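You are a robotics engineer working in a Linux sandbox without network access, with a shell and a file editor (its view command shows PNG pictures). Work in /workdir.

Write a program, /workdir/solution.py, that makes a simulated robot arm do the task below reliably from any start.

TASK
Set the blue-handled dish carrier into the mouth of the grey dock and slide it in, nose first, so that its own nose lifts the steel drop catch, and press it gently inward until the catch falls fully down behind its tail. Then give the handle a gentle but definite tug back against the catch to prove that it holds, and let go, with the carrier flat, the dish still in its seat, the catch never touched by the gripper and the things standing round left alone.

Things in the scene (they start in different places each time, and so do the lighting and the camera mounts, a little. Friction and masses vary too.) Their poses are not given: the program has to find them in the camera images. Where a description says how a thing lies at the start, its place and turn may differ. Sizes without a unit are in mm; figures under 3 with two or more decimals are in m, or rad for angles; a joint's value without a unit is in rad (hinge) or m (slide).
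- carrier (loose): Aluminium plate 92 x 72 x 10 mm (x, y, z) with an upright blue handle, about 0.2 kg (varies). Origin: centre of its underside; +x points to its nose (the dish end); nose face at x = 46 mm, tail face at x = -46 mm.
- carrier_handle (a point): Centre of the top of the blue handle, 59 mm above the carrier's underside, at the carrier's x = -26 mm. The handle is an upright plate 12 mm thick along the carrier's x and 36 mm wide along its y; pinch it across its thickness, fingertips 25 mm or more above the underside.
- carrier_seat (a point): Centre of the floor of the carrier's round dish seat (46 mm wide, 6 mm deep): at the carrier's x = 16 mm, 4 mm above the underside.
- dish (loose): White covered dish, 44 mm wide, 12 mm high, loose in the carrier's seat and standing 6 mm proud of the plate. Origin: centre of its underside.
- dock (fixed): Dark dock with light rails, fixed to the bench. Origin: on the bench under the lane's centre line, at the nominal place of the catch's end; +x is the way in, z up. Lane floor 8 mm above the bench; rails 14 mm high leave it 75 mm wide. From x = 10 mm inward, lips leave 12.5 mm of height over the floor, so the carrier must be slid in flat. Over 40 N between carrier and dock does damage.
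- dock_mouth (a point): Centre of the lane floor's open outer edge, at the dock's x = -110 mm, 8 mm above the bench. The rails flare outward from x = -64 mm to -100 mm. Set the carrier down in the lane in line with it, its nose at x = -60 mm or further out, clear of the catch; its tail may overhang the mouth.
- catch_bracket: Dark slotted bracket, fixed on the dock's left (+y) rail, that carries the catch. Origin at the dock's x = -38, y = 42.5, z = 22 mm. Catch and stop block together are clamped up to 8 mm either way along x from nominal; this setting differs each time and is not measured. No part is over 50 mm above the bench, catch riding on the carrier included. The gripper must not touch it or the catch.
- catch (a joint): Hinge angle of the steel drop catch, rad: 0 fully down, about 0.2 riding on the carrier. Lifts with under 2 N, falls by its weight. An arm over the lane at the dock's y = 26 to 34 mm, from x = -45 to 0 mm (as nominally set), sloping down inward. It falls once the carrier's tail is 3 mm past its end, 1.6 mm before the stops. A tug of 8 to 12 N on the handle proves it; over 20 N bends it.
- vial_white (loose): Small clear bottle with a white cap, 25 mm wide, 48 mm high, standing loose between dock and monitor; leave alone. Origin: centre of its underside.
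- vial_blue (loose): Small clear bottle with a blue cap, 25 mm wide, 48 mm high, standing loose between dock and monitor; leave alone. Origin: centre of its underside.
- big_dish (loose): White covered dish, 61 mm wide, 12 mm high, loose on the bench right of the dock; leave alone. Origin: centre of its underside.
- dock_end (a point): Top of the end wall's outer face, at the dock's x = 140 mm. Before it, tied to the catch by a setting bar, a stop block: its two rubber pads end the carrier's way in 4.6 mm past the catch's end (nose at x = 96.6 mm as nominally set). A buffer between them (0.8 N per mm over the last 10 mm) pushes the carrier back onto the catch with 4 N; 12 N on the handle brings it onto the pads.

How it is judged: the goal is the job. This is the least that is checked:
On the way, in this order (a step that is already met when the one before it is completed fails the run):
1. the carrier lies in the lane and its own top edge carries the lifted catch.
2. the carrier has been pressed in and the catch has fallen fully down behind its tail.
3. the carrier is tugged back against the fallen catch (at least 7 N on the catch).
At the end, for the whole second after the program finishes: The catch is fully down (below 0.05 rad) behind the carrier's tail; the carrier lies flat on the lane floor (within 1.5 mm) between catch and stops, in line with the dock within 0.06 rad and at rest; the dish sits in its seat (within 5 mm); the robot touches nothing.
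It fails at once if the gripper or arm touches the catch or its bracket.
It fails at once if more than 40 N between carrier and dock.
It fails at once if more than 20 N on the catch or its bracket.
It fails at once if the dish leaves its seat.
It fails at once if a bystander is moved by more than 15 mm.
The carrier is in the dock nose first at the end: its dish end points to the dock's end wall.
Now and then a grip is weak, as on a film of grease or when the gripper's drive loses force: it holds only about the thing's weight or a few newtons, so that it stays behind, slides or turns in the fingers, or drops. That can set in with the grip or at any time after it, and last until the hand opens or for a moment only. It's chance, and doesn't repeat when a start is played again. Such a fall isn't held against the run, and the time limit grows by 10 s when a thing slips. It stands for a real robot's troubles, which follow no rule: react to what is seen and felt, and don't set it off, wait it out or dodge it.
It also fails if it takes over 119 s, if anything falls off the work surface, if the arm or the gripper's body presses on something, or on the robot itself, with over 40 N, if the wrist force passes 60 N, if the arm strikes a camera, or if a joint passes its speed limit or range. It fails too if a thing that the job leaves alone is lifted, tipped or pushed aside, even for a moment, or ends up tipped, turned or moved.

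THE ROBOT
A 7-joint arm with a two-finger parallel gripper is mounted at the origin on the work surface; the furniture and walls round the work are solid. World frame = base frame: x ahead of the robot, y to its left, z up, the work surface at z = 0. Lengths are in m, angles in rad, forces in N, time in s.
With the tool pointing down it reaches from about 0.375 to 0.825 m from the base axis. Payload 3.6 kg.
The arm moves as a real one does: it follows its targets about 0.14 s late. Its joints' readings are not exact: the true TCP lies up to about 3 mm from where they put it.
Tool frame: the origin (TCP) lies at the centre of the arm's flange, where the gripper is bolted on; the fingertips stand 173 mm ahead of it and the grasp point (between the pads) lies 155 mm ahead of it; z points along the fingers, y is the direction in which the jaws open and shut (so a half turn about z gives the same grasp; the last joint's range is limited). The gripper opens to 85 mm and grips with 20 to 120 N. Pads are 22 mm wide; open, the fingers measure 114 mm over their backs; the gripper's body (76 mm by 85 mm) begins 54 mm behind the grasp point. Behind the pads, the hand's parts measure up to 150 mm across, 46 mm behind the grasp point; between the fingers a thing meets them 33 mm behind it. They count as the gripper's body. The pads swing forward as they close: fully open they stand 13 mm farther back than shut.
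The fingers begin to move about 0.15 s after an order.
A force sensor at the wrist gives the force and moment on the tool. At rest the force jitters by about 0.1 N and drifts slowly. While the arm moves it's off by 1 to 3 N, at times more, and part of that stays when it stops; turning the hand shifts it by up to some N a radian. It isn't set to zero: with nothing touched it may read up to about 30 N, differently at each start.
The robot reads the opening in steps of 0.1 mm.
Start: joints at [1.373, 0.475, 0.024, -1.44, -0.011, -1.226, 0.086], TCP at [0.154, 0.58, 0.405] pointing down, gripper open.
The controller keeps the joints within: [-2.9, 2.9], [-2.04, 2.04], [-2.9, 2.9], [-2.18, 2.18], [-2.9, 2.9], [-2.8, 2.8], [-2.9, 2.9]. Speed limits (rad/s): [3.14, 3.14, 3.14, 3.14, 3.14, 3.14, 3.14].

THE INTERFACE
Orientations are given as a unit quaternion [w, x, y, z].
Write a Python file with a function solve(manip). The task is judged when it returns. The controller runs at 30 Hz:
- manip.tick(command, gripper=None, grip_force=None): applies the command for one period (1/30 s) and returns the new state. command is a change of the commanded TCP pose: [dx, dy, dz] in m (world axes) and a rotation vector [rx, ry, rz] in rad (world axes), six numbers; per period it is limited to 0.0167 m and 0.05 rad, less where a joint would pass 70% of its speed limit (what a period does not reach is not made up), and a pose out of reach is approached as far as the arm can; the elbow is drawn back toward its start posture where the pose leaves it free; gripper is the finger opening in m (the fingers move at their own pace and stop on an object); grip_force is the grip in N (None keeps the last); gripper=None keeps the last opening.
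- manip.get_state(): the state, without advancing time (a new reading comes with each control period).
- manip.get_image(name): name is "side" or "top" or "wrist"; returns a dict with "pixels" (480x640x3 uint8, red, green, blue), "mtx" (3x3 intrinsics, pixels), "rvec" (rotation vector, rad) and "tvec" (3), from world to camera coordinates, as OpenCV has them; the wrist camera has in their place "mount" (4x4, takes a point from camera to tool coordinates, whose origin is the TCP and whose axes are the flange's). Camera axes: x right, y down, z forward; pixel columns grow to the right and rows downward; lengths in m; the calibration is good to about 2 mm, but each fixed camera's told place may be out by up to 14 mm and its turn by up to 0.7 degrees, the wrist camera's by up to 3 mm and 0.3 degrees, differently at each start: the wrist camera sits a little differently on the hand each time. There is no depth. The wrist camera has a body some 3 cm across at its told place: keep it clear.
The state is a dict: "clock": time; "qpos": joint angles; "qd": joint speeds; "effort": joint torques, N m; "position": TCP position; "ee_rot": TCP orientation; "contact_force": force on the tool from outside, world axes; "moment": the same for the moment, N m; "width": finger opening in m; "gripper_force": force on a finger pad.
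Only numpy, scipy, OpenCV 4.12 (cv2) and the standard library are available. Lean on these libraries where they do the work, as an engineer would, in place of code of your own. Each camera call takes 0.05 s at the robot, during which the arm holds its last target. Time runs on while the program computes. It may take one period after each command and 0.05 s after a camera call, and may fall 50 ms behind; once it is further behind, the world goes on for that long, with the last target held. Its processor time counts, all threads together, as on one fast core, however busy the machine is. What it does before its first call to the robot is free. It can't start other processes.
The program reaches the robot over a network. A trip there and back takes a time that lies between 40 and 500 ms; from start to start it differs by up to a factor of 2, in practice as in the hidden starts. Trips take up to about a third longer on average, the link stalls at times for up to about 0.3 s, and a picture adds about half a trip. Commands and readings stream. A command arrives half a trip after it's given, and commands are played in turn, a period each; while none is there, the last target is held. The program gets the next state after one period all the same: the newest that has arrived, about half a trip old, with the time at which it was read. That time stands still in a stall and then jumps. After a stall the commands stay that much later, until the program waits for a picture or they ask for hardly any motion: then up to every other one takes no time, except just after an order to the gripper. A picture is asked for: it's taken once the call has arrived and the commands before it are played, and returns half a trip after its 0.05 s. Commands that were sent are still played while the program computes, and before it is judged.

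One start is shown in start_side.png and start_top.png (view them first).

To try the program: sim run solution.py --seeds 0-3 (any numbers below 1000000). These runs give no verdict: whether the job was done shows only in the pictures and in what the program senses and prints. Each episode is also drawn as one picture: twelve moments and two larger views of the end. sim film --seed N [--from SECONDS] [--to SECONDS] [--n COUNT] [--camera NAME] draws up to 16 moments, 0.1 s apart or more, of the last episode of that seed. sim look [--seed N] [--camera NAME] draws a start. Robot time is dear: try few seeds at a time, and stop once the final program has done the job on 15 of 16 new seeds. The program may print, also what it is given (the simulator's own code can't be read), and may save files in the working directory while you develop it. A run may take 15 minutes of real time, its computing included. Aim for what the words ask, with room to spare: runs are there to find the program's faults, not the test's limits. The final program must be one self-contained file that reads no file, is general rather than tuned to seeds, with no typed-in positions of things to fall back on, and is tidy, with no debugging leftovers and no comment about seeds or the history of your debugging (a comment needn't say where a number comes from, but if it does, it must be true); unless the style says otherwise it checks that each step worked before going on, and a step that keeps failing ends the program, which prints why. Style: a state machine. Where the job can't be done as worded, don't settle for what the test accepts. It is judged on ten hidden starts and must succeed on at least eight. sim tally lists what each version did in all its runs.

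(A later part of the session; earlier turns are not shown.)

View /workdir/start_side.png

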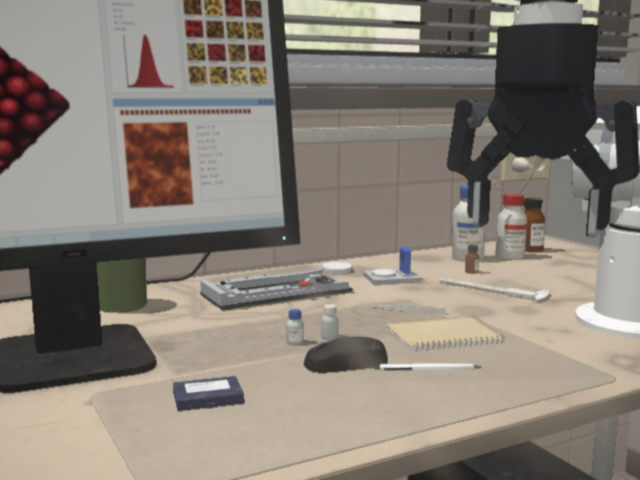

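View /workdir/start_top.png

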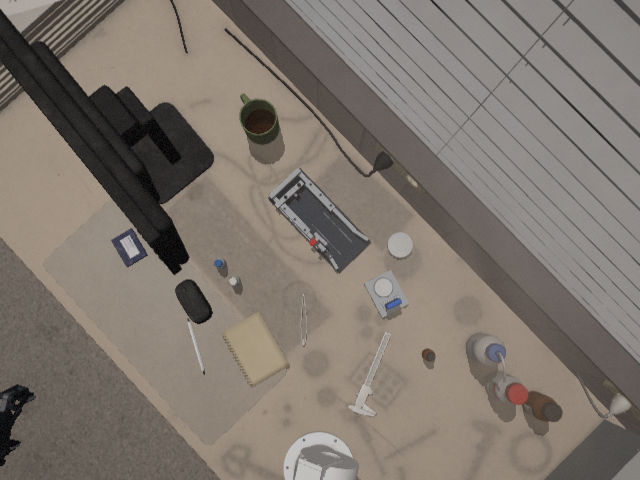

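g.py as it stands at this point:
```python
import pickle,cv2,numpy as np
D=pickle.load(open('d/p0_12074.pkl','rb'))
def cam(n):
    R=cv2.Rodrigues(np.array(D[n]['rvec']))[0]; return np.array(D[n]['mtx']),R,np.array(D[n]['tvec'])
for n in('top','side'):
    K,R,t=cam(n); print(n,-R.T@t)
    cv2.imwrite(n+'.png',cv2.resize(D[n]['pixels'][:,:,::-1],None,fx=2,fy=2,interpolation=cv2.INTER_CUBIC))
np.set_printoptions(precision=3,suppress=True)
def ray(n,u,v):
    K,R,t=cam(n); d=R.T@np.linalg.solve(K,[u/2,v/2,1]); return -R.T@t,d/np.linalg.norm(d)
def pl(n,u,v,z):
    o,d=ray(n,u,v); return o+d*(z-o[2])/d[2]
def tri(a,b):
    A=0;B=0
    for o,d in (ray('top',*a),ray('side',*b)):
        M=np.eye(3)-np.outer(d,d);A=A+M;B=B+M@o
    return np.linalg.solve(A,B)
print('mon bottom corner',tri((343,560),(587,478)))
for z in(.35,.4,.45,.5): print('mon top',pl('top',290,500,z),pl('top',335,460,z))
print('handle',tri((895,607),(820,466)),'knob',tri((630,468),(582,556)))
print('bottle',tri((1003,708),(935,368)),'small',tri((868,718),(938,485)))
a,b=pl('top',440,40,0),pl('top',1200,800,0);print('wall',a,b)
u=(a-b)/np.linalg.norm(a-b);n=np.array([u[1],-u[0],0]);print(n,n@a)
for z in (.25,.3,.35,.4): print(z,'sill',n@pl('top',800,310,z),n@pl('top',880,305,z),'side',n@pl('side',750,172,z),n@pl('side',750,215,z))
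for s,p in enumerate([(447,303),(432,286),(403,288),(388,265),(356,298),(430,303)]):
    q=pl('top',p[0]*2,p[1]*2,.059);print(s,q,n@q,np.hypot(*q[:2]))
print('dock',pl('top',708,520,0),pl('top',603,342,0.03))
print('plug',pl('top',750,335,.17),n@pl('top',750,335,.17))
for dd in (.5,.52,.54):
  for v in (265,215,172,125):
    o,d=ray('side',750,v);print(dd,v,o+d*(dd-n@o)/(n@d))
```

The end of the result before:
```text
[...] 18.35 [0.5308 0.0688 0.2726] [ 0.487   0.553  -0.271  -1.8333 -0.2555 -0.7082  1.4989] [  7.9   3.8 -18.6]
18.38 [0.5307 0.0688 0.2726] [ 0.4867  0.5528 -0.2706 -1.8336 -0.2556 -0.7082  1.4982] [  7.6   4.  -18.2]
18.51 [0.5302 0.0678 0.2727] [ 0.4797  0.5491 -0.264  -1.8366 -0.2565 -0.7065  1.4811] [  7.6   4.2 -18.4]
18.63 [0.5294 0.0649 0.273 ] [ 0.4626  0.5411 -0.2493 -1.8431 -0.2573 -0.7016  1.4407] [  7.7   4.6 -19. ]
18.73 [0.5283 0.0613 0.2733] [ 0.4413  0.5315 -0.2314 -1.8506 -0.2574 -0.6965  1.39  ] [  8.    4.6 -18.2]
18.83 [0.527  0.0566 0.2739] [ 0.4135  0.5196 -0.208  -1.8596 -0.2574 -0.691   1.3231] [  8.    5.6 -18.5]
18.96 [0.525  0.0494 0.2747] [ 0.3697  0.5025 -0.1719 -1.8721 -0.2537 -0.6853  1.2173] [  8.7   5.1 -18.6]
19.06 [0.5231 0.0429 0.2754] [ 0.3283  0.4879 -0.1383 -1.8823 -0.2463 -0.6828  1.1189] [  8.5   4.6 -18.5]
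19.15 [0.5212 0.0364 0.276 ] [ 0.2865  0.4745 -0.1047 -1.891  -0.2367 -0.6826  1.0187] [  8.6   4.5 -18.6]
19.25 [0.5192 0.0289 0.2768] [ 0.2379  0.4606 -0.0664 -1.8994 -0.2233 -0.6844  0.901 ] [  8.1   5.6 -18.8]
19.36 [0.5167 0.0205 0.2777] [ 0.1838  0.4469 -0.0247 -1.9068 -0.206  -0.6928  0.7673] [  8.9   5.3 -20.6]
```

```bash
cd /workdir; cat > vis.py <<'E'
"""Latch the dish carrier in its dock, prove the catch with a tug, and let go.

The top camera finds dock and carrier roughly; the wrist camera measures both from overhead, so
that its mounting error cancels between the two. All contact work is guided by the wrist force.
Poses are 4x4 matrices. Lengths are in m, except in the shape tables, which are in mm.
"""
from collections import Counter, deque

import cv2
import numpy as np
from scipy.optimize import least_squares
from scipy.spatial.transform import Rotation

MM = 1e-3
DEG = np.pi / 180
RATE = 30


# ---------------------------------------------------------------- geometry

def pose(position=(0, 0, 0), rotvec=(0, 0, 0)):
    matrix = np.eye(4)
    matrix[:3, :3] = Rotation.from_rotvec(rotvec).as_matrix()
    matrix[:3, 3] = position
    return matrix


def flat_pose(position, yaw):
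    return pose(position, (0, 0, yaw))


def yaw_of(frame):
    return np.arctan2(frame[1, 0], frame[0, 0])


def slant_of(frame):
    """Angle between the frame's z axis and the vertical."""
    return np.arccos(np.clip(abs(frame[2, 2]), 0, 1))


def turn_between(start, end):
    return Rotation.from_matrix(end[:3, :3] @ start[:3, :3].T).as_rotvec()


def apply(frame, points):
    return np.asarray(points) @ frame[:3, :3].T + frame[:3, 3]


def unit(vectors):
    return vectors / np.linalg.norm(vectors, axis=-1, keepdims=True)


def box(xs, ys, zs):
    return np.array([(x, y, z) for x in xs for y in ys for z in zs]) * MM


inv = np.linalg.inv


# ---------------------------------------------------------------- vision

# Rough looks, bottom part first: (corners, log brightness, log blue/red), relative to the bench.
DOCK_PARTS = [
    (box((-110, 140), (-53, 53), (0, 8)), -0.8, 0.45),
    (box((-100, -64), (-52, -42), (22,)), 0.1, 0.33),
    (box((-100, -64), (42, 52), (22,)), 0.1, 0.33),
    (box((-64, 130), (-47.5, -37.5), (22,)), 0.1, 0.33),
    (box((-64, 130), (37.5, 47.5), (22,)), -0.1, 0.33),
    (box((10, 100), (-47.5, -32.5), (25,)), 0.1, 0.33),
    (box((10, 100), (32.5, 47.5), (25,)), 0.1, 0.33),
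    (box((102, 114), (-32, 50), (25,)), -0.1, 0.33),
    (box((130, 140), (-47.5, 47.5), (32,)), 0.1, 0.33),
]
CARRIER_PARTS = [
    (box((-46, 46), (-36, 36), (0, 10)), 0.0, 0.33),
    (box((-32, -20), (-18, 18), (12, 59)), 0.0, 0.8),
]
HANDLE_ROUNDING = 3 * MM
HANDLE_CORE = box((-29, -23), (-15, 15), (15, 56))
TAB_IN_DOCK = np.array([-12.5, 48, 30]) * MM      # red tab of the catch, as nominally set


class View:
    """A picture with its camera model. `hue`, log blue/red, is nearly free of shadows."""

    def __init__(self, image, tool=None):
        self.intrinsics = np.asarray(image["mtx"], float)
        if "mount" in image:
            self.camera = tool @ np.asarray(image["mount"], float)
        else:
            self.camera = inv(pose(np.ravel(image["tvec"]), np.ravel(image["rvec"])))
        self.from_world = inv(self.camera)
        self.eye = self.camera[:3, 3]
        pixels = cv2.GaussianBlur(image["pixels"].astype(np.float32), (0, 0), 0.7)
        red, green, blue = cv2.split(np.log(pixels + 4))
        self.light = green
        self.hue = blue - red
        self.blue = (blue - red > 0.6) & (blue - green > 0.3)
        self.red = (red - green > 0.55) & (red - blue > 0.55)

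    def project(self, points):
        rays = apply(self.from_world, points) @ self.intrinsics.T
        return rays[..., :2] / rays[..., 2:]

    def unproject(self, pixel, height):
        ray = self.camera[:3, :3] @ np.linalg.solve(self.intrinsics, [*pixel, 1])
        return self.eye + ray * (height - self.eye[2]) / ray[2]

    def blobs(self, mask, height, least_area):
        """Patches of a mask as (centre at the given height, pixels); the area is in m^2."""
        count, labels, stats, centres = cv2.connectedComponentsWithStats(mask.astype(np.uint8))
        pixel_area = ((self.eye[2] - height) / self.intrinsics[0, 0]) ** 2
        return [(self.unproject(centres[i], height), np.argwhere(labels == i)[:, ::-1])
                for i in range(1, count) if stats[i, cv2.CC_STAT_AREA] * pixel_area > least_area]


def sample(plane, pixels):
    return cv2.remap(plane, pixels.astype(np.float32), None, cv2.INTER_LINEAR,
                     borderMode=cv2.BORDER_REPLICATE)


def match_parts(view, parts, guesses, search, light_share):
    """Correlate a drawing of the parts with plan views round each guess: (score, best pose)."""
    cell = 2 * MM
    half = np.ceil((np.abs(parts[0][0]).max(axis=0)[:2] + 14 * MM) / cell).astype(int)
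    slack = int(search / cell)
    columns, rows = np.meshgrid(*(np.arange(-n, n + 1) * cell for n in half + slack))
    level = parts[0][0][:, 2].max()
    grid = np.dstack([columns, rows, np.full_like(rows, level)])
    hue = np.clip(view.hue, -0.5, 0.55)
    best = (-1.0, None)
    for guess in guesses:
        eye = apply(inv(guess), view.eye)
        drawings = np.zeros((2, 2 * half[1] + 1, 2 * half[0] + 1), np.float32)
        for corners, *shades in parts:
            plan = eye + (corners - eye) * (level - eye[2]) / (corners[:, 2:] - eye[2])
            outline = cv2.convexHull(np.round(plan[:, :2] / cell + half).astype(np.int32))
            for drawing, shade in zip(drawings, shades):
                cv2.fillConvexPoly(drawing, outline, shade)
        pixels = view.project(apply(guess, grid))
        scores = sum(share * cv2.matchTemplate(sample(plane, pixels), drawing, cv2.TM_CCOEFF_NORMED)
                     for plane, drawing, share in
                     zip((view.light, hue), drawings, (light_share, 1 - light_share)) if share)
        _, score, _, place = cv2.minMaxLoc(scores)
        if score > best[0]:
            best = (score, guess @ pose([*(np.array(place) - slack) * cell, 0]))
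    return best


def spot_dock(view):
    """Rough dock pose anywhere in the picture, tried at every red patch: (score, pose)."""
    guesses = [flat_pose(centre, yaw) @ pose(-TAB_IN_DOCK)
               for centre, _ in view.blobs(view.red, TAB_IN_DOCK[2], 40e-6)
               for yaw in np.arange(0, 360, 8) * DEG]
    return sharpen(view, DOCK_PARTS, match_parts(view, DOCK_PARTS, guesses, 14 * MM, 0.5), 0.5)


def spot_carrier(view):
    """Rough carrier pose anywhere in the picture, tried at every blue patch: (score, pose)."""
    middle = HANDLE_CORE.mean(axis=0)
    guesses = [flat_pose(centre, yaw) @ pose(-middle)
               for centre, _ in view.blobs(view.blue, middle[2], 100e-6)
               for yaw in np.arange(0, 360, 8) * DEG]
    return sharpen(view, CARRIER_PARTS, match_parts(view, CARRIER_PARTS, guesses, 12 * MM, 0), 0)


def turned(frame, span, step):
    return [frame @ flat_pose((0, 0, 0), yaw) for yaw in np.arange(-span, span + step / 2, step)]


def sharpen(view, parts, match, light_share):
    if match[1] is None:
        return match
    return match_parts(view, parts, turned(match[1], 6 * DEG, 1.5 * DEG), 8 * MM, light_share)
E
cat > t1.py <<'E'
from vis import *
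import pickle,time
np.set_printoptions(precision=3,suppress=True,linewidth=170)
D=pickle.load(open('d/p0_12074.pkl','rb'));L,I=pickle.load(open('d/p1.pkl','rb'))
def tool(s):
    T=pose(s['position'],Rotation.from_quat(s['ee_rot'],scalar_first=True).as_rotvec());return T
for k in range(9):
    v=View(I[k][0],tool(I[k][1]));s,p=(spot_dock if k<6 else spot_carrier)(v);print(k,s,p[:3,3],yaw_of(p)/DEG)
ref=cv2.cvtColor(D['top']['pixels'],cv2.COLOR_RGB2GRAY);sift=cv2.SIFT_create(contrastThreshold=.01)
mask=np.zeros_like(ref);cv2.fillPoly(mask,[np.array([(40,270),(200,0),(600,410),(540,480),(215,455)])],255)
k0,d0=sift.detectAndCompute(ref,mask)
n=np.array([.72,-.694,0]);rows=[]
for i in list(range(1,7))+list(range(9,39)):
    im=cv2.imread(f'pics/look_{i}.png');k1,d1=sift.detectAndCompute(cv2.cvtColor(im,cv2.COLOR_BGR2GRAY),mask)
    M=[a for a,b in cv2.BFMatcher().knnMatch(d1,d0,k=2) if a.distance<.8*b.distance]
    H,_=cv2.estimateAffinePartial2D(np.float32([k1[m.queryIdx].pt for m in M]),np.float32([k0[m.trainIdx].pt for m in M]))
    v=View(dict(D['top'],pixels=cv2.warpAffine(im,H,(640,480),borderMode=1)[:,:,::-1]))
    t=time.process_time();sd,d=spot_dock(v);sc,c=spot_carrier(v);t=time.process_time()-t
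    h=apply(c,[-.026,0,0]);g=apply(d,[-.148,0,0]);e=apply(d,[.025,0,0])
    print(i,'%.1fs %.2f %.2f'%(t,sd,sc),d[:2,3],int(yaw_of(d)/DEG),c[:2,3],int(yaw_of(c)/DEG),'handle r %.3f n %.3f | set r %.3f n %.3f end n %.3f'%(np.hypot(*h[:2]),n@h,np.hypot(*g[:2]),n@g,n@e),(inv(d)@c)[:2,3])
E
python3 t1.py
```

```text
0 0.8352524042129517 [ 0.586 -0.017  0.   ] 31.999999999999993
1 0.8192300796508789 [ 0.588 -0.015  0.   ] 31.999999999999993
2 0.7686812877655029 [ 0.587 -0.016  0.   ] 31.999999999999993
3 0.8193008899688721 [ 0.587 -0.017  0.   ] 31.999999999999993
4 0.8301209211349487 [ 0.587 -0.014  0.   ] 30.499999999999996
5 0.7209954857826233 [ 0.585 -0.018  0.   ] 30.499999999999996
6 0.9468698501586914 [ 0.418 -0.265  0.   ] 31.999999999999993
7 0.9474405646324158 [ 0.416 -0.267  0.   ] 31.999999999999993
8 0.9403048753738403 [ 0.417 -0.266  0.   ] 31.999999999999993
1 0.4s 0.85 0.92 [ 0.596 -0.017] 30 [ 0.423 -0.267] 30 handle r 0.489 n 0.483 | set r 0.477 n 0.401 end n 0.447 [-0.275 -0.128]
2 0.4s 0.88 0.91 [0.605 0.016] 53 [ 0.433 -0.256] 27 handle r 0.490 n 0.481 | set r 0.526 n 0.442 end n 0.422 [-0.321 -0.026]
3 0.4s 0.86 0.92 [ 0.528 -0.019] 31 [ 0.438 -0.193] 1 handle r 0.455 n 0.431 | set r 0.415 n 0.358 end n 0.400 [-0.169 -0.1  ]
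4 0.4s 0.84 0.92 [0.595 0.066] 45 [ 0.484 -0.133] 51 handle r 0.492 n 0.443 | set r 0.492 n 0.380 end n 0.384 [-0.219 -0.062]
5 0.4s 0.87 0.93 [0.563 0.126] 31 [ 0.431 -0.064] 73 handle r 0.433 n 0.367 | set r 0.440 n 0.282 end n 0.324 [-0.213 -0.092]
6 0.4s 0.87 0.95 [0.533 0.024] 37 [ 0.415 -0.266] -12 handle r 0.469 n 0.461 | set r 0.420 n 0.344 end n 0.371 [-0.268 -0.16 ]
9 0.2s 0.83 0.90 [0.574 0.044] 40 [ 0.396 -0.192] 51 handle r 0.435 n 0.421 | set r 0.464 n 0.367 end n 0.386 [-0.288 -0.067]
10 0.4s 0.88 0.93 [0.56  0.012] 35 [ 0.379 -0.208] 62 handle r 0.434 n 0.424 | set r 0.444 n 0.366 end n 0.400 [-0.274 -0.076]
11 0.5s 0.84 0.92 [0.522 0.069] 49 [ 0.364 -0.279] -12 handle r 0.435 n 0.433 | set r 0.428 n 0.337 end n 0.326 [-0.367 -0.105]
12 0.5s 0.83 0.93 [0.605 0.046] 49 [ 0.477 -0.136] -2 handle r 0.470 n 0.418 | set r 0.513 n 0.413 end n 0.402 [-0.221 -0.02 ]
13 0.2s 0.88 0.91 [ 0.544 -0.005] 33 [ 0.361 -0.257] 1 handle r 0.423 n 0.420 | set r 0.429 n 0.363 end n 0.401 [-0.291 -0.109]
14 0.4s 0.86 0.93 [0.59  0.074] 30 [ 0.449 -0.168] 80 handle r 0.485 n 0.454 | set r 0.462 n 0.333 end n 0.380 [-0.245 -0.138]
15 0.4s 0.85 0.93 [0.564 0.149] 33 [ 0.464 -0.107] 54 handle r 0.466 n 0.412 | set r 0.446 n 0.270 end n 0.308 [-0.226 -0.158]
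16 0.2s 0.85 0.90 [0.585 0.088] 35 [ 0.525 -0.186] 51 handle r 0.549 n 0.510 | set r 0.464 n 0.333 end n 0.364 [-0.207 -0.189]
17 0.4s 0.88 0.92 [0.544 0.05 ] 51 [ 0.438 -0.134] 18 handle r 0.437 n 0.397 | set r 0.456 n 0.370 end n 0.355 [-0.21  -0.033]
18 0.2s 0.85 0.90 [0.522 0.011] 31 [ 0.383 -0.285] 21 handle r 0.464 n 0.463 | set r 0.402 n 0.332 end n 0.374 [-0.275 -0.177]
19 0.4s 0.88 0.93 [0.577 0.07 ] 38 [ 0.472 -0.116] 20 handle r 0.465 n 0.409 | set r 0.462 n 0.348 end n 0.371 [-0.198 -0.08 ]
20 0.2s 0.87 0.89 [0.593 0.056] 38 [ 0.432 -0.247] 45 handle r 0.491 n 0.482 | set r 0.479 n 0.369 end n 0.391 [-0.315 -0.137]
21 0.4s 0.85 0.92 [0.576 0.13 ] 31 [ 0.407 -0.214] 24 handle r 0.444 n 0.431 | set r 0.454 n 0.288 end n 0.330 [-0.326 -0.202]
22 0.3s 0.88 0.92 [0.592 0.076] 31 [ 0.45  -0.122] 22 handle r 0.446 n 0.399 | set r 0.466 n 0.338 end n 0.380 [-0.224 -0.093]
23 0.5s 0.86 0.87 [ 0.547 -0.011] 43 [ 0.465 -0.24 ] 51 handle r 0.519 n 0.504 | set r 0.452 n 0.393 end n 0.402 [-0.216 -0.112]
24 0.3s 0.86 0.92 [ 0.551 -0.043] 31 [ 0.468 -0.239] 62 handle r 0.526 n 0.510 | set r 0.442 n 0.390 end n 0.432 [-0.174 -0.122]
25 0.5s 0.87 0.93 [ 0.618 -0.02 ] 46 [ 0.405 -0.25 ] -14 handle r 0.452 n 0.443 | set r 0.532 n 0.461 end n 0.459 [-0.314 -0.004]
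26 0.5s 0.87 0.93 [0.556 0.068] 31 [ 0.485 -0.124] 64 handle r 0.496 n 0.444 | set r 0.431 n 0.317 end n 0.359 [-0.162 -0.126]
27 0.5s 0.84 0.91 [ 0.563 -0.009] 43 [ 0.421 -0.193] 41 handle r 0.453 n 0.435 | set r 0.468 n 0.404 end n 0.413 [-0.23  -0.037]
28 0.2s 0.81 0.91 [0.575 0.125] 38 [ 0.475 -0.195] 8 handle r 0.491 n 0.461 | set r 0.461 n 0.308 end n 0.330 [-0.278 -0.188]
29 0.3s 0.86 0.91 [0.614 0.069] 48 [ 0.428 -0.203] 15 handle r 0.455 n 0.437 | set r 0.517 n 0.400 end n 0.394 [-0.327 -0.044]
30 0.5s 0.86 0.93 [0.557 0.142] 37 [ 0.441 -0.151] 40 handle r 0.453 n 0.419 | set r 0.442 n 0.279 end n 0.307 [-0.269 -0.164]
31 0.5s 0.84 0.92 [0.55  0.131] 30 [ 0.46  -0.116] 51 handle r 0.464 n 0.414 | set r 0.426 n 0.265 end n 0.312 [-0.203 -0.168]
32 0.5s 0.88 0.92 [0.561 0.036] 35 [ 0.427 -0.161] 15 handle r 0.435 n 0.406 | set r 0.444 n 0.352 end n 0.384 [-0.224 -0.082]
33 0.2s 0.86 0.93 [0.575 0.086] 45 [ 0.428 -0.149] 14 handle r 0.431 n 0.397 | set r 0.470 n 0.352 end n 0.355 [-0.27  -0.062]
34 0.3s 0.82 0.93 [0.587 0.046] 41 [ 0.502 -0.178] 64 handle r 0.530 n 0.493 | set r 0.479 n 0.379 end n 0.392 [-0.212 -0.111]
35 0.5s 0.87 0.92 [0.571 0.157] 37 [ 0.422 -0.131] 37 handle r 0.427 n 0.390 | set r 0.458 n 0.279 end n 0.307 [-0.293 -0.14 ]
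36 0.5s 0.87 0.93 [0.562 0.114] 36 [ 0.464 -0.086] 25 handle r 0.451 n 0.385 | set r 0.444 n 0.301 end n 0.330 [-0.198 -0.102]
37 0.2s 0.86 0.90 [0.553 0.02 ] 46 [ 0.482 -0.186] 35 handle r 0.503 n 0.471 | set r 0.459 n 0.385 end n 0.383 [-0.198 -0.091]
38 0.2s 0.86 0.89 [0.62  0.016] 53 [ 0.377 -0.228] 54 handle r 0.440 n 0.434 | set r 0.540 n 0.453 end n 0.432 [-0.341  0.047]
```

```bash
cd /workdir; cat > t2.py <<'E'
from vis import *
import pickle
D=pickle.load(open('d/p0_12074.pkl','rb'));L,I=pickle.load(open('d/p1.pkl','rb'))
def tool(s): return pose(s['position'],Rotation.from_quat(s['ee_rot'],scalar_first=True).as_rotvec())
n=np.array([.7071,-.7071,0]);t=np.array([.7071,.7071,0])
S,N=np.meshgrid(np.arange(-.2,.7,.0005),np.arange(.42,.62,.0005));out=[]
for v in (View(D['top']),View(I[6][0],tool(I[6][1])),View(I[0][0],tool(I[0][1])),View(I[3][0],tool(I[3][1])),View(D['side'])):
    px=v.project(S[...,None]*t+N[...,None]*n);im=np.exp(sample(v.light,px)).clip(0,255).astype('u1');im[::40,::4]=255;im[::4,::200]=255;out.append(im)
cv2.imwrite('m.png',np.vstack(out))
E
python3 t2.py
```

View /workdir/m.png

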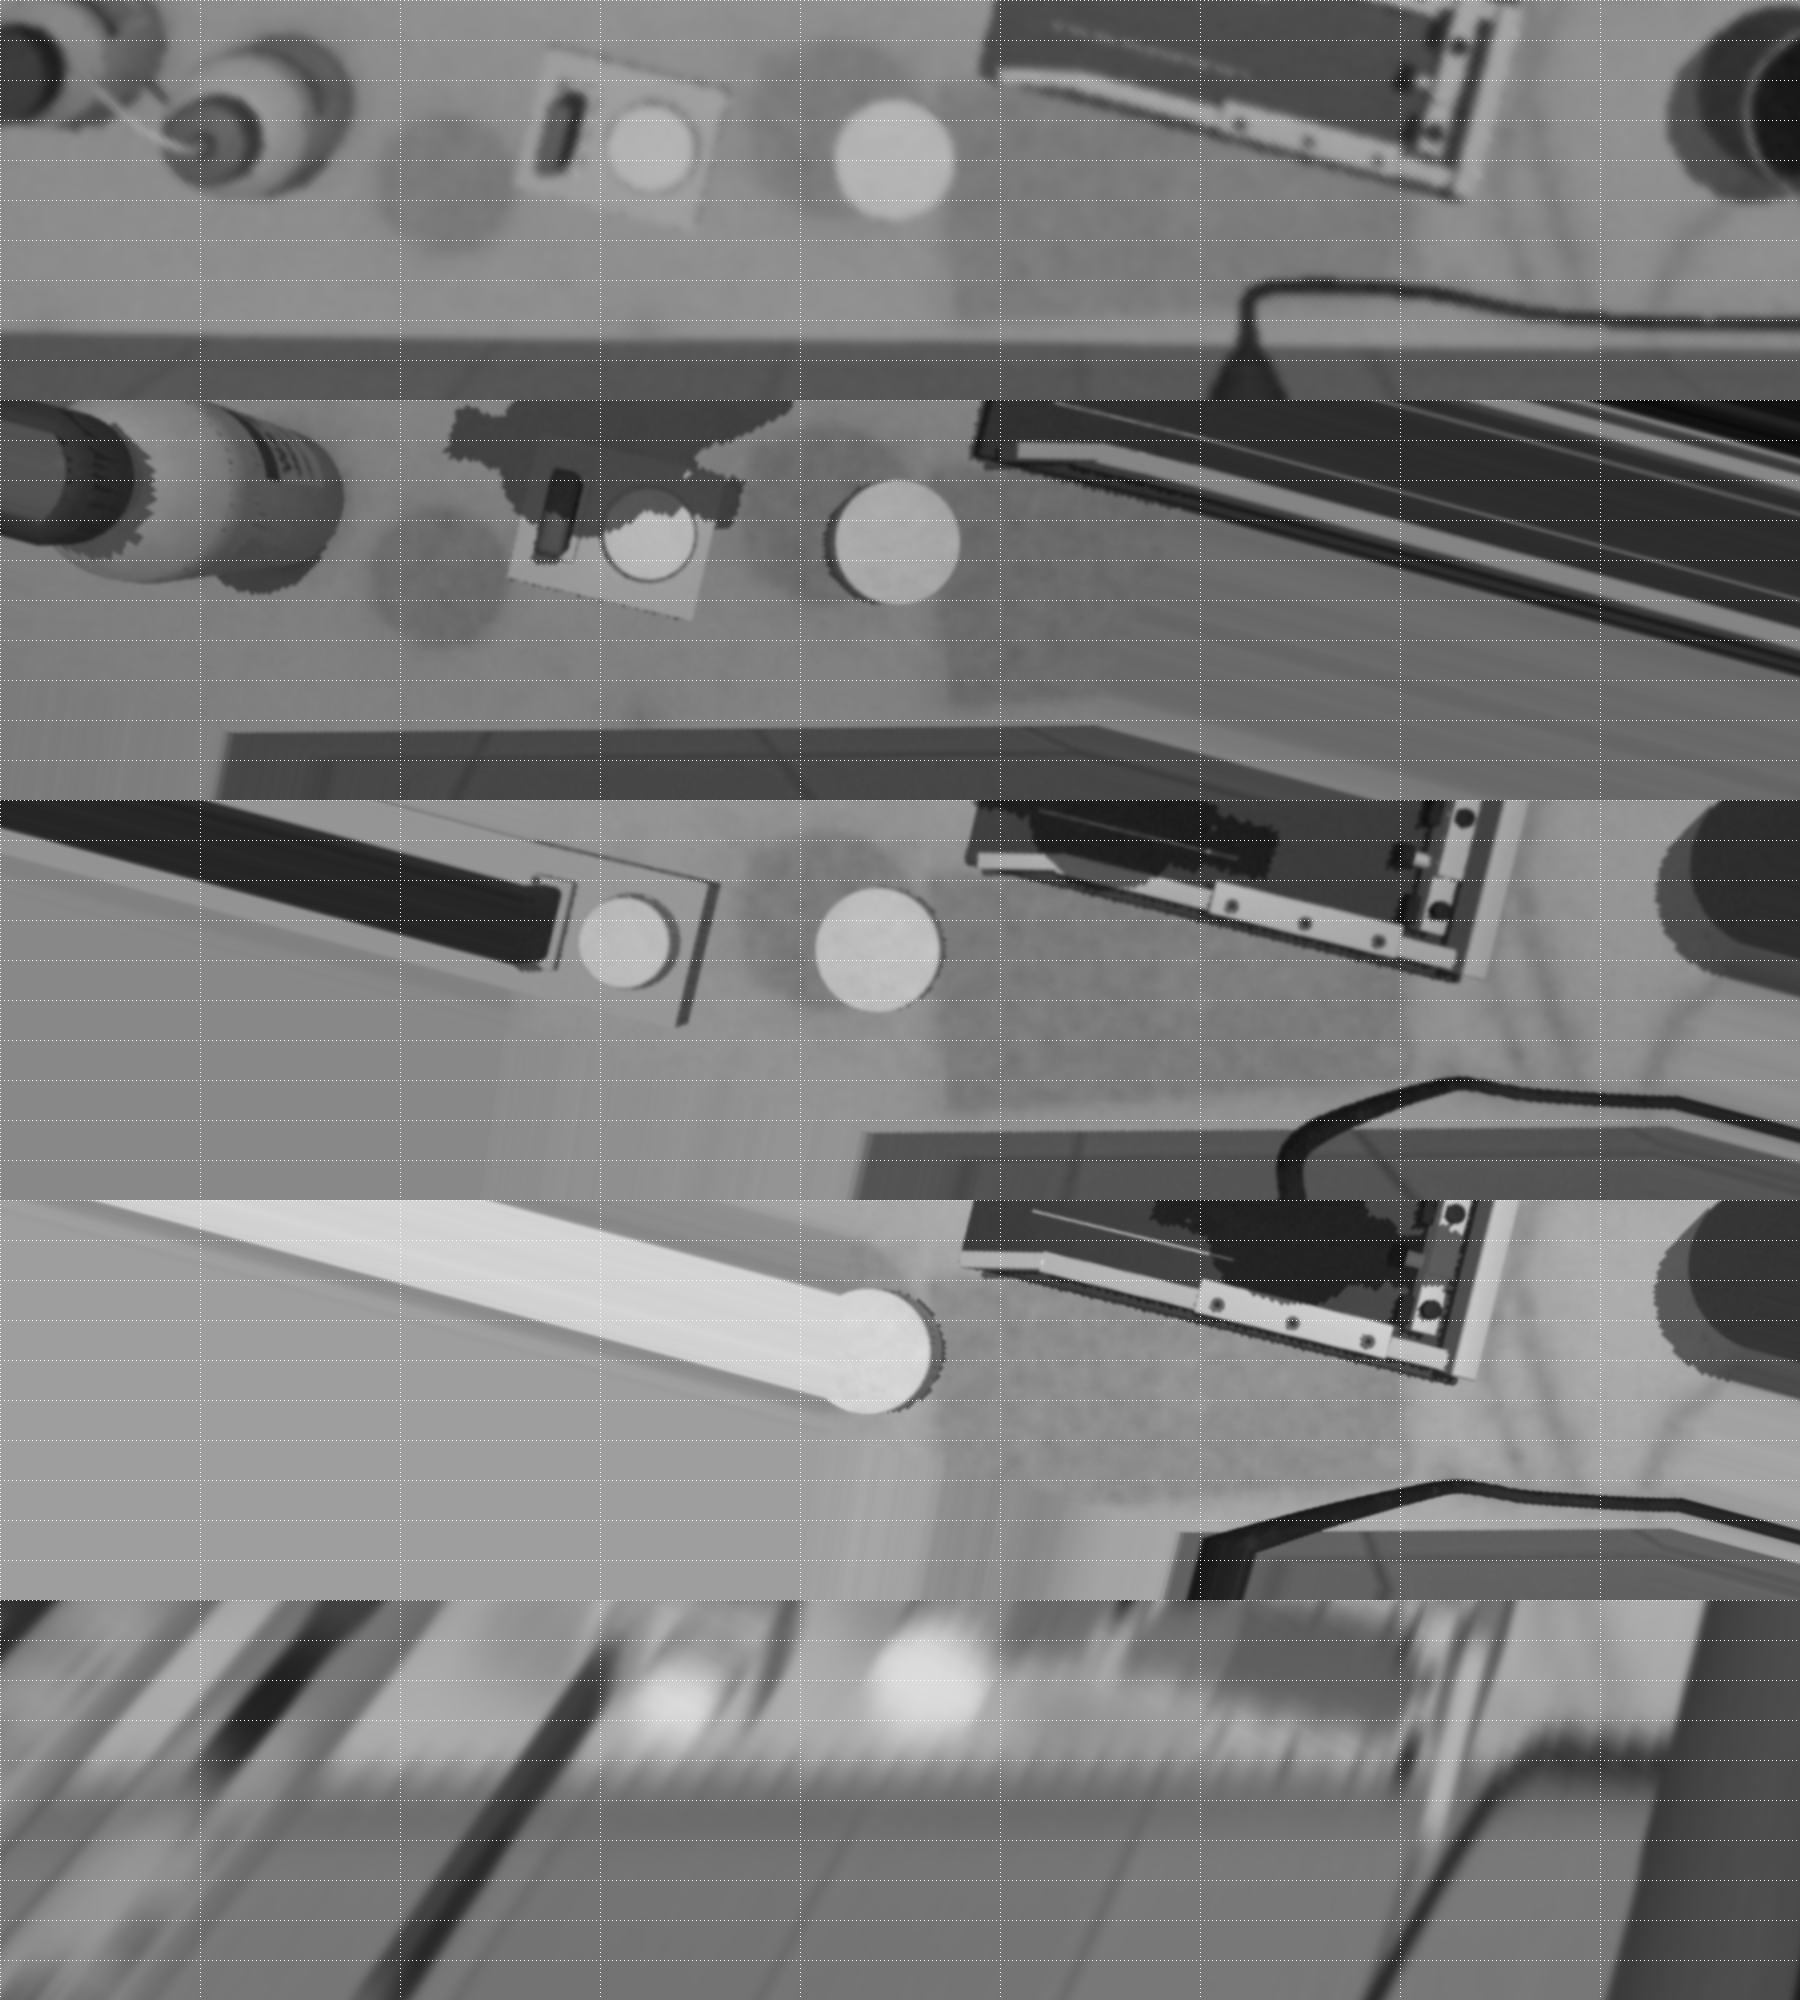

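```bash
cd /workdir; cat > fit.py <<'E'


def trace(view, frame, start, end, plane, least, reach, ridge=False, keep=None):
    """Find a model edge (ends in mm, the brighter side on its left) in an image plane.

    Returns rows of (model point, image normal, distance of the found edge along that normal).
    """
    start, end = np.array(start) * MM, np.array(end) * MM
    points = np.linspace(start, end, max(2, int(np.linalg.norm(end - start) / (3 * MM))))
    pixels = view.project(apply(frame, points))
    along = unit(pixels[-1] - pixels[0])
    normal = np.array([-along[1], along[0]])
    offsets = np.arange(-reach - 2, reach + 2.1, 0.5)
    across = pixels[:, None] + offsets[:, None] * normal
    profile = np.mean([sample(plane, across + shift * along) for shift in (-1.5, 0, 1.5)], axis=0)
    if ridge:
        response = profile[:, 4:-4] - (profile[:, :-8] + profile[:, 8:]) / 2
    else:
        response = profile[:, 2:-6] - profile[:, 6:-2]
    peak = response[:, 1:-1].argmax(axis=1) + 1
    before, top, after = (response[np.arange(len(peak)), peak + i] for i in (-1, 0, 1))
    found = offsets[peak + 4] + 0.25 * (after - before) / np.maximum(2 * top - before - after, 1e-6)
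    good = (top > least) & (top >= np.maximum(before, after)) & view.shows(pixels)
    if keep:
        good &= keep(apply(frame, points))
    return np.c_[points, np.tile(normal, (len(points), 1)), pixels @ normal + found][good]


def fit_pose(view, guess, find_edges, spread):
    """Fit a pose to image edges; `spread` is the guess's uncertainty along and about its own axes.

    Returns the pose and the number of edge points that agree with it.
    """
    change = np.zeros(6)

    def moved(change):
        return guess @ pose(*np.split(change * spread, 2))

    def misfit(change):
        pixels = view.project(apply(moved(change), edges[:, :3]))
        return (pixels * edges[:, 3:5]).sum(axis=1) - edges[:, 5]

    def cost(change):
        error = misfit(change) / softness
        return np.r_[2 * softness * np.sign(error) * np.sqrt(np.log1p(error ** 2)), change]

    for reach, softness in ((12, 3), (5, 1), (3, 0.5)):
        edges = find_edges(moved(change), reach)
        change = least_squares(cost, change, method="lm", max_nfev=100).x
    return moved(change), int((np.abs(misfit(change)) < 1.2).sum())


def measure_dock(view, guess):
    """Dock pose from the two lines on its floor and its outline, or None."""
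    def find_edges(frame, reach):
        lines = [trace(view, frame, (-77, y, 8), (17, y, 8), view.light, 0.1, reach, ridge=True)
                 for y in (-20, 20)]
        return np.vstack(lines + [
            trace(view, frame, (-110, 44, 8), (-110, -44, 8), view.hue, 0.1, reach),
            trace(view, frame, (97, -32.5, 24), (13, -32.5, 24), view.light, 0.1, reach),
            trace(view, frame, (7, -37.5, 22), (-61, -37.5, 22), view.light, 0.1, reach)])

    score, rough = match_parts(view, DOCK_PARTS, turned(guess, 3 * DEG, DEG), 14 * MM, 0.5)
    dock, support = fit_pose(view, rough, find_edges, [5 * MM, 5 * MM, 0, 0, 0, 3 * DEG])
    return dock if score > 0.45 and support > 70 else None


def handle_outline(view, frame, pixels, angles):
    """Edge rows, as from `trace`, for the blue patch's extent in the given image directions."""
    normals = np.c_[np.cos(angles), np.sin(angles)]
    corners = HANDLE_CORE[(view.project(apply(frame, HANDLE_CORE)) @ normals.T).argmax(axis=0)]
    depth = apply(view.from_world @ frame, corners)[:, 2]
    rounding = HANDLE_ROUNDING * view.intrinsics[0, 0] / depth
    return np.c_[corners, normals, (pixels @ normals.T).max(axis=0) + 0.3 - rounding]


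def find_handle(view, frame):
    """Pixels of the blue patches where the carrier's handle is expected."""
    expected = view.project(apply(frame, HANDLE_CORE)).astype(np.int32)
    near = np.zeros(view.blue.shape, np.uint8)
    cv2.fillConvexPoly(near, cv2.convexHull(expected), 1)
    cv2.polylines(near, [cv2.convexHull(expected)], True, 1, 60)
    blue = cv2.morphologyEx(view.blue.astype(np.uint8), cv2.MORPH_OPEN, np.ones((3, 3), np.uint8))
    return np.argwhere(blue & near)[:, ::-1]


def measure_carrier(view, guess, dock, spread, held=False):
    """Carrier pose from the outlines of plate and handle, or None."""
    handle = find_handle(view, guess)
    if len(handle) < 100:
        return None
    angles = (np.arange(240, 301, 15) if held else np.arange(0, 360, 15)) * DEG
    to_dock = inv(dock)

    def over_dock(points):
        x, y, _ = apply(to_dock, points).T
        return (x > -110 * MM) & (np.abs(y) < 56 * MM)

    def over_lane(points):
        return over_dock(points) & (np.abs(apply(to_dock, points)[:, 1] + 3 * MM) < 26 * MM)

    def find_edges(frame, reach):
        eye = apply(inv(frame), view.eye)[:2] / MM
        corners = np.array([(46, -36), (46, 36), (-46, 36), (-46, -36)])
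        rows = [handle_outline(view, frame, handle, angles)]
        for a, b in zip(corners, np.roll(corners, -1, axis=0)):
            middle, inset = (a + b) / 2, 3 * unit(b - a)
            level = 0 if (eye - middle) @ middle > 0 else 10
            a, b = a + inset, b - inset
            rows.append(trace(view, frame, (*a, level), (*b, level), plate_hue, 0.1, reach,
                              keep=lambda points: ~over_dock(points)))
            rows.append(trace(view, frame, (*a, 10), (*b, 10), view.light, 0.15, reach,
                              keep=over_lane))
        return np.vstack(rows)

    plate_hue = np.minimum(view.hue, np.median(view.hue[:240]) + 0.4)
    carrier, support = fit_pose(view, guess, find_edges, spread)
    return carrier if support > 25 else None
E
python3 - <<'E'
s=open('/workdir/vis.py').read()
s=s.replace('''    def __init__(self, image, tool=None):
''','''    def __init__(self, image, tool=None, opening=None):
''').replace('''> 0.55)

''','''> 0.55)
        self.hidden = np.zeros(green.shape, np.uint8)
        if tool is not None:
            for side in (-1, 1):
                pad = side * (opening / MM / 2 + np.array([-2, 16]))
                finger = np.vstack([box((-13, 13), pad, (175,)), box((-18, 18), pad, (130,)),
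                                    box((-22, 22), (0, pad[1] + side * 30), (100,))])
                outline = cv2.convexHull(self.project(apply(tool, finger)).astype(np.int32))
                cv2.fillConvexPoly(self.hidden, outline, 1)

    def shows(self, pixels):
        """Which of the pixels are in the picture and not behind a finger."""
        hidden = cv2.remap(self.hidden, pixels[None].astype(np.float32), None, cv2.INTER_NEAREST,
                           borderValue=1)
        return hidden[0] == 0

''',1)
open('/workdir/vis.py','w').write(s)
E
cat > ctl.py <<'E'


# ---------------------------------------------------------------- arm

class Arm:
    """Streams poses to the robot and keeps the recent readings, which arrive a trip late."""

    def __init__(self, manip):
        self.manip = manip
        self.readings = deque([manip.get_state()], maxlen=RATE)
        self.target = self.pose
        self.trip = 0.5
        self.trips = []

    @property
    def state(self):
        return self.readings[-1]

    @property
    def pose(self):
        rotation = Rotation.from_quat(np.roll(self.state["ee_rot"], -1))
        return pose(self.state["position"], rotation.as_rotvec())

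    def recent(self, key, span):
        return np.array([r[key] for r in self.readings if r["clock"] >= self.state["clock"] - span])

    def force(self, span=0.1):
        return self.recent("contact_force", span).mean(axis=0)

    def note(self, state):
        if state["clock"] > self.state["clock"]:
            self.readings.append(state)

    def step(self, target, opening=None, grip=None):
        command = np.r_[target[:3, 3] - self.target[:3, 3], turn_between(self.target, target)]
        self.target = target
        self.note(self.manip.tick(command, gripper=opening, grip_force=grip))

    def wait(self, seconds):
        for _ in range(round(seconds * RATE)):
            self.step(self.target)

    def follow(self, path, seconds, watch=None):
        """Run smoothly along path(0..1)."""
        for phase in np.linspace(0, np.pi, int(seconds * RATE) + 2)[1:]:
            self.step(path((1 - np.cos(phase)) / 2))
            if watch:
                watch()

    def move(self, goal, speed=0.12, watch=None):
        start = self.target
        shift, turn = goal[:3, 3] - start[:3, 3], turn_between(start, goal)

        def path(share):
            frame = pose(rotvec=share * turn) @ start
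            frame[:3, 3] = start[:3, 3] + share * shift
            return frame

        self.follow(path, 0.25 + max(np.linalg.norm(shift) / speed, np.linalg.norm(turn) / 0.6), watch)

    def settle(self):
        """Wait until the readings show the arm at rest after the last command."""
        self.wait(self.trip + 0.3)
        for _ in range(RATE):
            positions = self.recent("position", 0.2)
            if len(positions) > 3 and np.ptp(positions, axis=0).max() < 0.2 * MM:
                break
            self.step(self.target)

    def reach(self, goal, speed=0.12, watch=None):
        """Move in free space, then take out the difference between commanded and read pose."""
        self.move(goal, speed, watch)
        self.settle()
        self.target = self.pose
        self.move(goal, 0.02)

    def set_fingers(self, opening, grip=None):
        self.step(self.target, opening, grip)
        self.wait(self.trip + 0.4)
        for _ in range(3 * RATE):
            widths = self.recent("width", 0.25)
            if len(widths) > 3 and np.ptp(widths) < 0.15 * MM:
                break
            self.step(self.target)

    def look(self, camera="wrist"):
        asked = self.state["clock"]
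        image = self.manip.get_image(camera)
        self.note(self.manip.get_state())
        self.trips.append((self.state["clock"] - asked - 0.05) / 1.5)
        self.trip = float(np.clip(np.median(self.trips), 0.05, 0.7))
        return View(image, self.pose, self.state["width"]) if camera == "wrist" else View(image)
E
cat > dbg.py <<'E'


import pickle as _pk
class _Rec:
    def __init__(s,m): s.m=m; s.L=[]; s.I=[]; s.tag=''; s.c=np.zeros(6); s.job=None
    def get_state(s): return s.m.get_state()
    def tick(s,c,gripper=None,grip_force=None):
        r=s.m.tick(c,gripper=gripper,grip_force=grip_force); s.c=s.c+c; s.L.append(dict(r,cmd=s.c,tag=s.tag)); return r
    def get_image(s,n):
        im=s.m.get_image(n); s.I.append((im,s.m.get_state(),s.tag)); return im
    def save(s,**k):
        name='/workdir/d/r%d.pkl'%int(abs(s.I[0][0]['tvec'][1])*1e6); _pk.dump(dict(L=s.L,I=s.I,**k),open(name,'wb')); print(name)
E
cat > e2.py <<'E'
def solve(m):
    m=_Rec(m); K={}
    try: go(m,K)
    finally: m.save(**K)
def go(m,K):
    np.set_printoptions(precision=4,suppress=True)
    a=Arm(m); v=a.look('top'); _,d0=spot_dock(v); _,c=spot_carrier(v); print('trip',a.trip)
    G=pose((-.026,0,.050))@flat_pose((0,0,0),-np.pi/2)@pose(rotvec=(np.pi,0,0))@pose((0,0,-.155))
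    up=lambda h:pose((0,0,h))
    s=a.target; g=up(.15)@d0@pose((-.05,0,0))@G
    a0,a1=np.arctan2(s[1,3],s[0,3]),np.arctan2(g[1,3],g[0,3])
    D=pose(rotvec=(np.pi,0,0))
    def arc(t):
        az=a0+(a1-a0)*t; return flat_pose((.41*np.cos(az),.41*np.sin(az),.4),(a0-.7)*(1-t)+yaw_of(g)*t)@D
    a.move(arc(0),.18); a.follow(arc,2.6); a.reach(g)
    v=a.look(); sc,d=match_parts(v,DOCK_PARTS,turned(d0,4*DEG,2*DEG),.05,.5)
    c=pose(d[:3,3]-d0[:3,3])@c
    a.reach(up(.06)@d@pose((0.01,0,0))@G); a.wait(.3); d=measure_dock(a.look(),d); print(d[:3,3],yaw_of(d)); K['dock']=d
    a.reach(up(.06)@c@G); a.wait(.3); v=a.look(); sc,c=match_parts(v,CARRIER_PARTS,turned(c,8*DEG,2*DEG),.03,0)
    c=measure_carrier(v,c,d,[.005,.005,0,0,0,.05]); print(sc,c[:3,3],yaw_of(c)); K['c']=c
    a.step(a.target,.036,40); a.reach(up(.035)@c@G); a.reach(c@G,.05); a.settle(); m.tag='grip'; print('F',a.force())
    a.set_fingers(0,60); a.look(); print(a.state['width'],a.state['gripper_force'],a.force())
    H=inv(c)@a.pose; print((H-G)[:3,3]); H[0,3]=G[0,3]
    m.tag='lift'; a.move(up(.03)@a.target,.05); a.settle(); a.look(); print(a.force())
    m.tag='carry'; a.reach(d@pose((-.118,0,.03))@H,.1); a.look(); a.reach(d@pose((-.118,0,.013))@H,.03); a.settle(); a.look()
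    F0=a.force(.3); K['F0']=F0; R=d[:3,:3]; F=lambda:R.T@(a.force()-F0); X=lambda T:(inv(d)@T@inv(H))[:3,3]; K['H']=H
    def nud(v): a.step(pose(R@np.array(v)/30)@a.target)
    m.tag='down'
    while F()[2]<4 and X(a.target)[2]>.002: nud([0,0,-.0015])
    a.settle(); print('down',F(),X(a.pose),X(a.target))
    m.tag='slide'
    while X(a.target)[0]<.028:
        f=F(); 
        if abs(f).max()>14: print('jam',f); a.look(); return
        nud([.01,np.clip(f[1]*.0001,-.001,.001),np.clip((f[2]-2.5)*.0001,-.0003,.001)])
    a.settle(); a.look(); a.look('side'); m.tag='press'
    while F()[0]>-12 and X(a.target)[0]<.066: nud([.003 if F()[0]>-5 else .001,0,0])
    a.settle(); a.look(); a.look('side'); print('press',F(),X(a.pose),X(a.target)); x0=X(a.target)[0]; m.tag='tug'
    while F()[0]<7 and X(a.target)[0]>x0-.012: nud([-.0008,0,0])
    a.settle(); a.wait(1); a.look(); print('tug',F(),X(a.pose),X(a.target)); m.tag='relax'
    while F()[0]>3: nud([.001,0,0])
    a.settle(); a.set_fingers(.03); a.wait(.5); print(F()); a.move(up(.06)@a.target); a.set_fingers(.085); a.look()
E
cat > t3.py <<'E'
exec(open('vis.py').read()+open('fit.py').read())
import pickle,time
np.set_printoptions(precision=2,suppress=True,linewidth=170)
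L,I=pickle.load(open('d/p1.pkl','rb'))
def tool(s): return pose(s['position'],Rotation.from_quat(s['ee_rot'],scalar_first=True).as_rotvec())
_f=fit_pose
def fit_pose(v,g,fe,sp):
    p,n=_f(v,g,fe,sp);e=fe(p,3);r=(v.project(apply(p,e[:,:3]))*e[:,3:5]).sum(1)-e[:,5]
    k=np.r_[0,np.flatnonzero(np.abs(np.diff(e[:,3]))>1e-9)+1,len(e)]
    print('   ',n,len(e),' '.join('%d:%.2f'%(b-a,np.median(r[a:b])) if b-a>1 else '%.1f'%r[a] for a,b in zip(k,k[1:])));return p,n
for k in range(9):
    v=View(I[k][0],tool(I[k][1]),.085)
    if k<6: g=spot_dock(v)[1];t=time.time();d=p=measure_dock(v,g)
    else:
        g=spot_carrier(v)[1];t=time.time();p=measure_carrier(v,g,d,[.005,.005,.005,.1,.1,.05])
    print(k,p[:3,3]*1e3,Rotation.from_matrix(p[:3,:3]).as_euler('xyz',True),time.time()-t)
E
python3 t3.py
```

```text
    141 141 31:-0.07 31:0.06 29:-0.00 28:-0.03 22:-0.08
0 [586.32 -15.14   0.  ] [ 0.    0.   31.24] 0.0284879207611084
    138 138 31:-0.04 31:0.38 26:-0.02 28:0.01 22:0.13
1 [586.77 -15.17   0.  ] [ 0.    0.   31.22] 0.03057384490966797
    140 140 31:-0.01 31:0.15 28:0.00 28:0.02 22:0.07
2 [585.8  -14.84   0.  ] [ 0.    0.   31.28] 0.029795169830322266
    141 141 31:-0.04 31:0.04 29:-0.03 28:0.01 22:-0.06
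3 [587.57 -15.94   0.  ] [ 0.    0.   31.23] 0.028301477432250977
    141 141 31:-0.07 31:-0.03 29:-0.01 28:-0.08 22:-0.02
4 [586.83 -14.69   0.  ] [ 0.   0.  31.4] 0.03226971626281738
    123 124 31:-0.04 31:0.09 29:-0.01 11:0.04 22:0.04
5 [585.95 -17.76   0.  ] [ 0.    0.   31.19] 0.028825759887695312
    124 124 -0.0 0.2 0.1 0.1 0.3 0.3 0.7 0.6 0.7 0.5 0.2 0.9 1.1 1.2 0.4 1.0 0.5 0.3 0.6 0.2 0.1 0.2 0.2 0.1 22:0.00 28:-0.07 22:-0.00 28:-0.04
6 [ 417.61 -265.67    1.45] [-0.02  0.16 31.79] 0.022505760192871094
    123 124 0.3 0.1 0.1 -0.0 0.2 -0.2 -0.2 -0.1 0.2 0.4 0.5 0.3 0.9 0.7 0.8 1.2 0.9 0.9 1.4 1.0 0.8 0.1 0.5 0.2 22:0.04 28:-0.05 22:0.08 28:-0.09
7 [ 417.03 -266.31    1.48] [ 0.41  0.23 31.82] 0.019112586975097656
    112 112 -0.6 0.2 0.2 0.1 0.2 0.2 0.8 0.7 0.4 0.1 0.1 0.0 0.7 0.6 0.7 1.1 0.9 0.5 0.1 0.7 0.5 0.6 0.3 0.0 22:0.06 16:-0.33 22:0.18 28:-0.13
8 [ 417.31 -266.61    0.57] [-0.22  0.31 31.83] 0.018721818923950195
```

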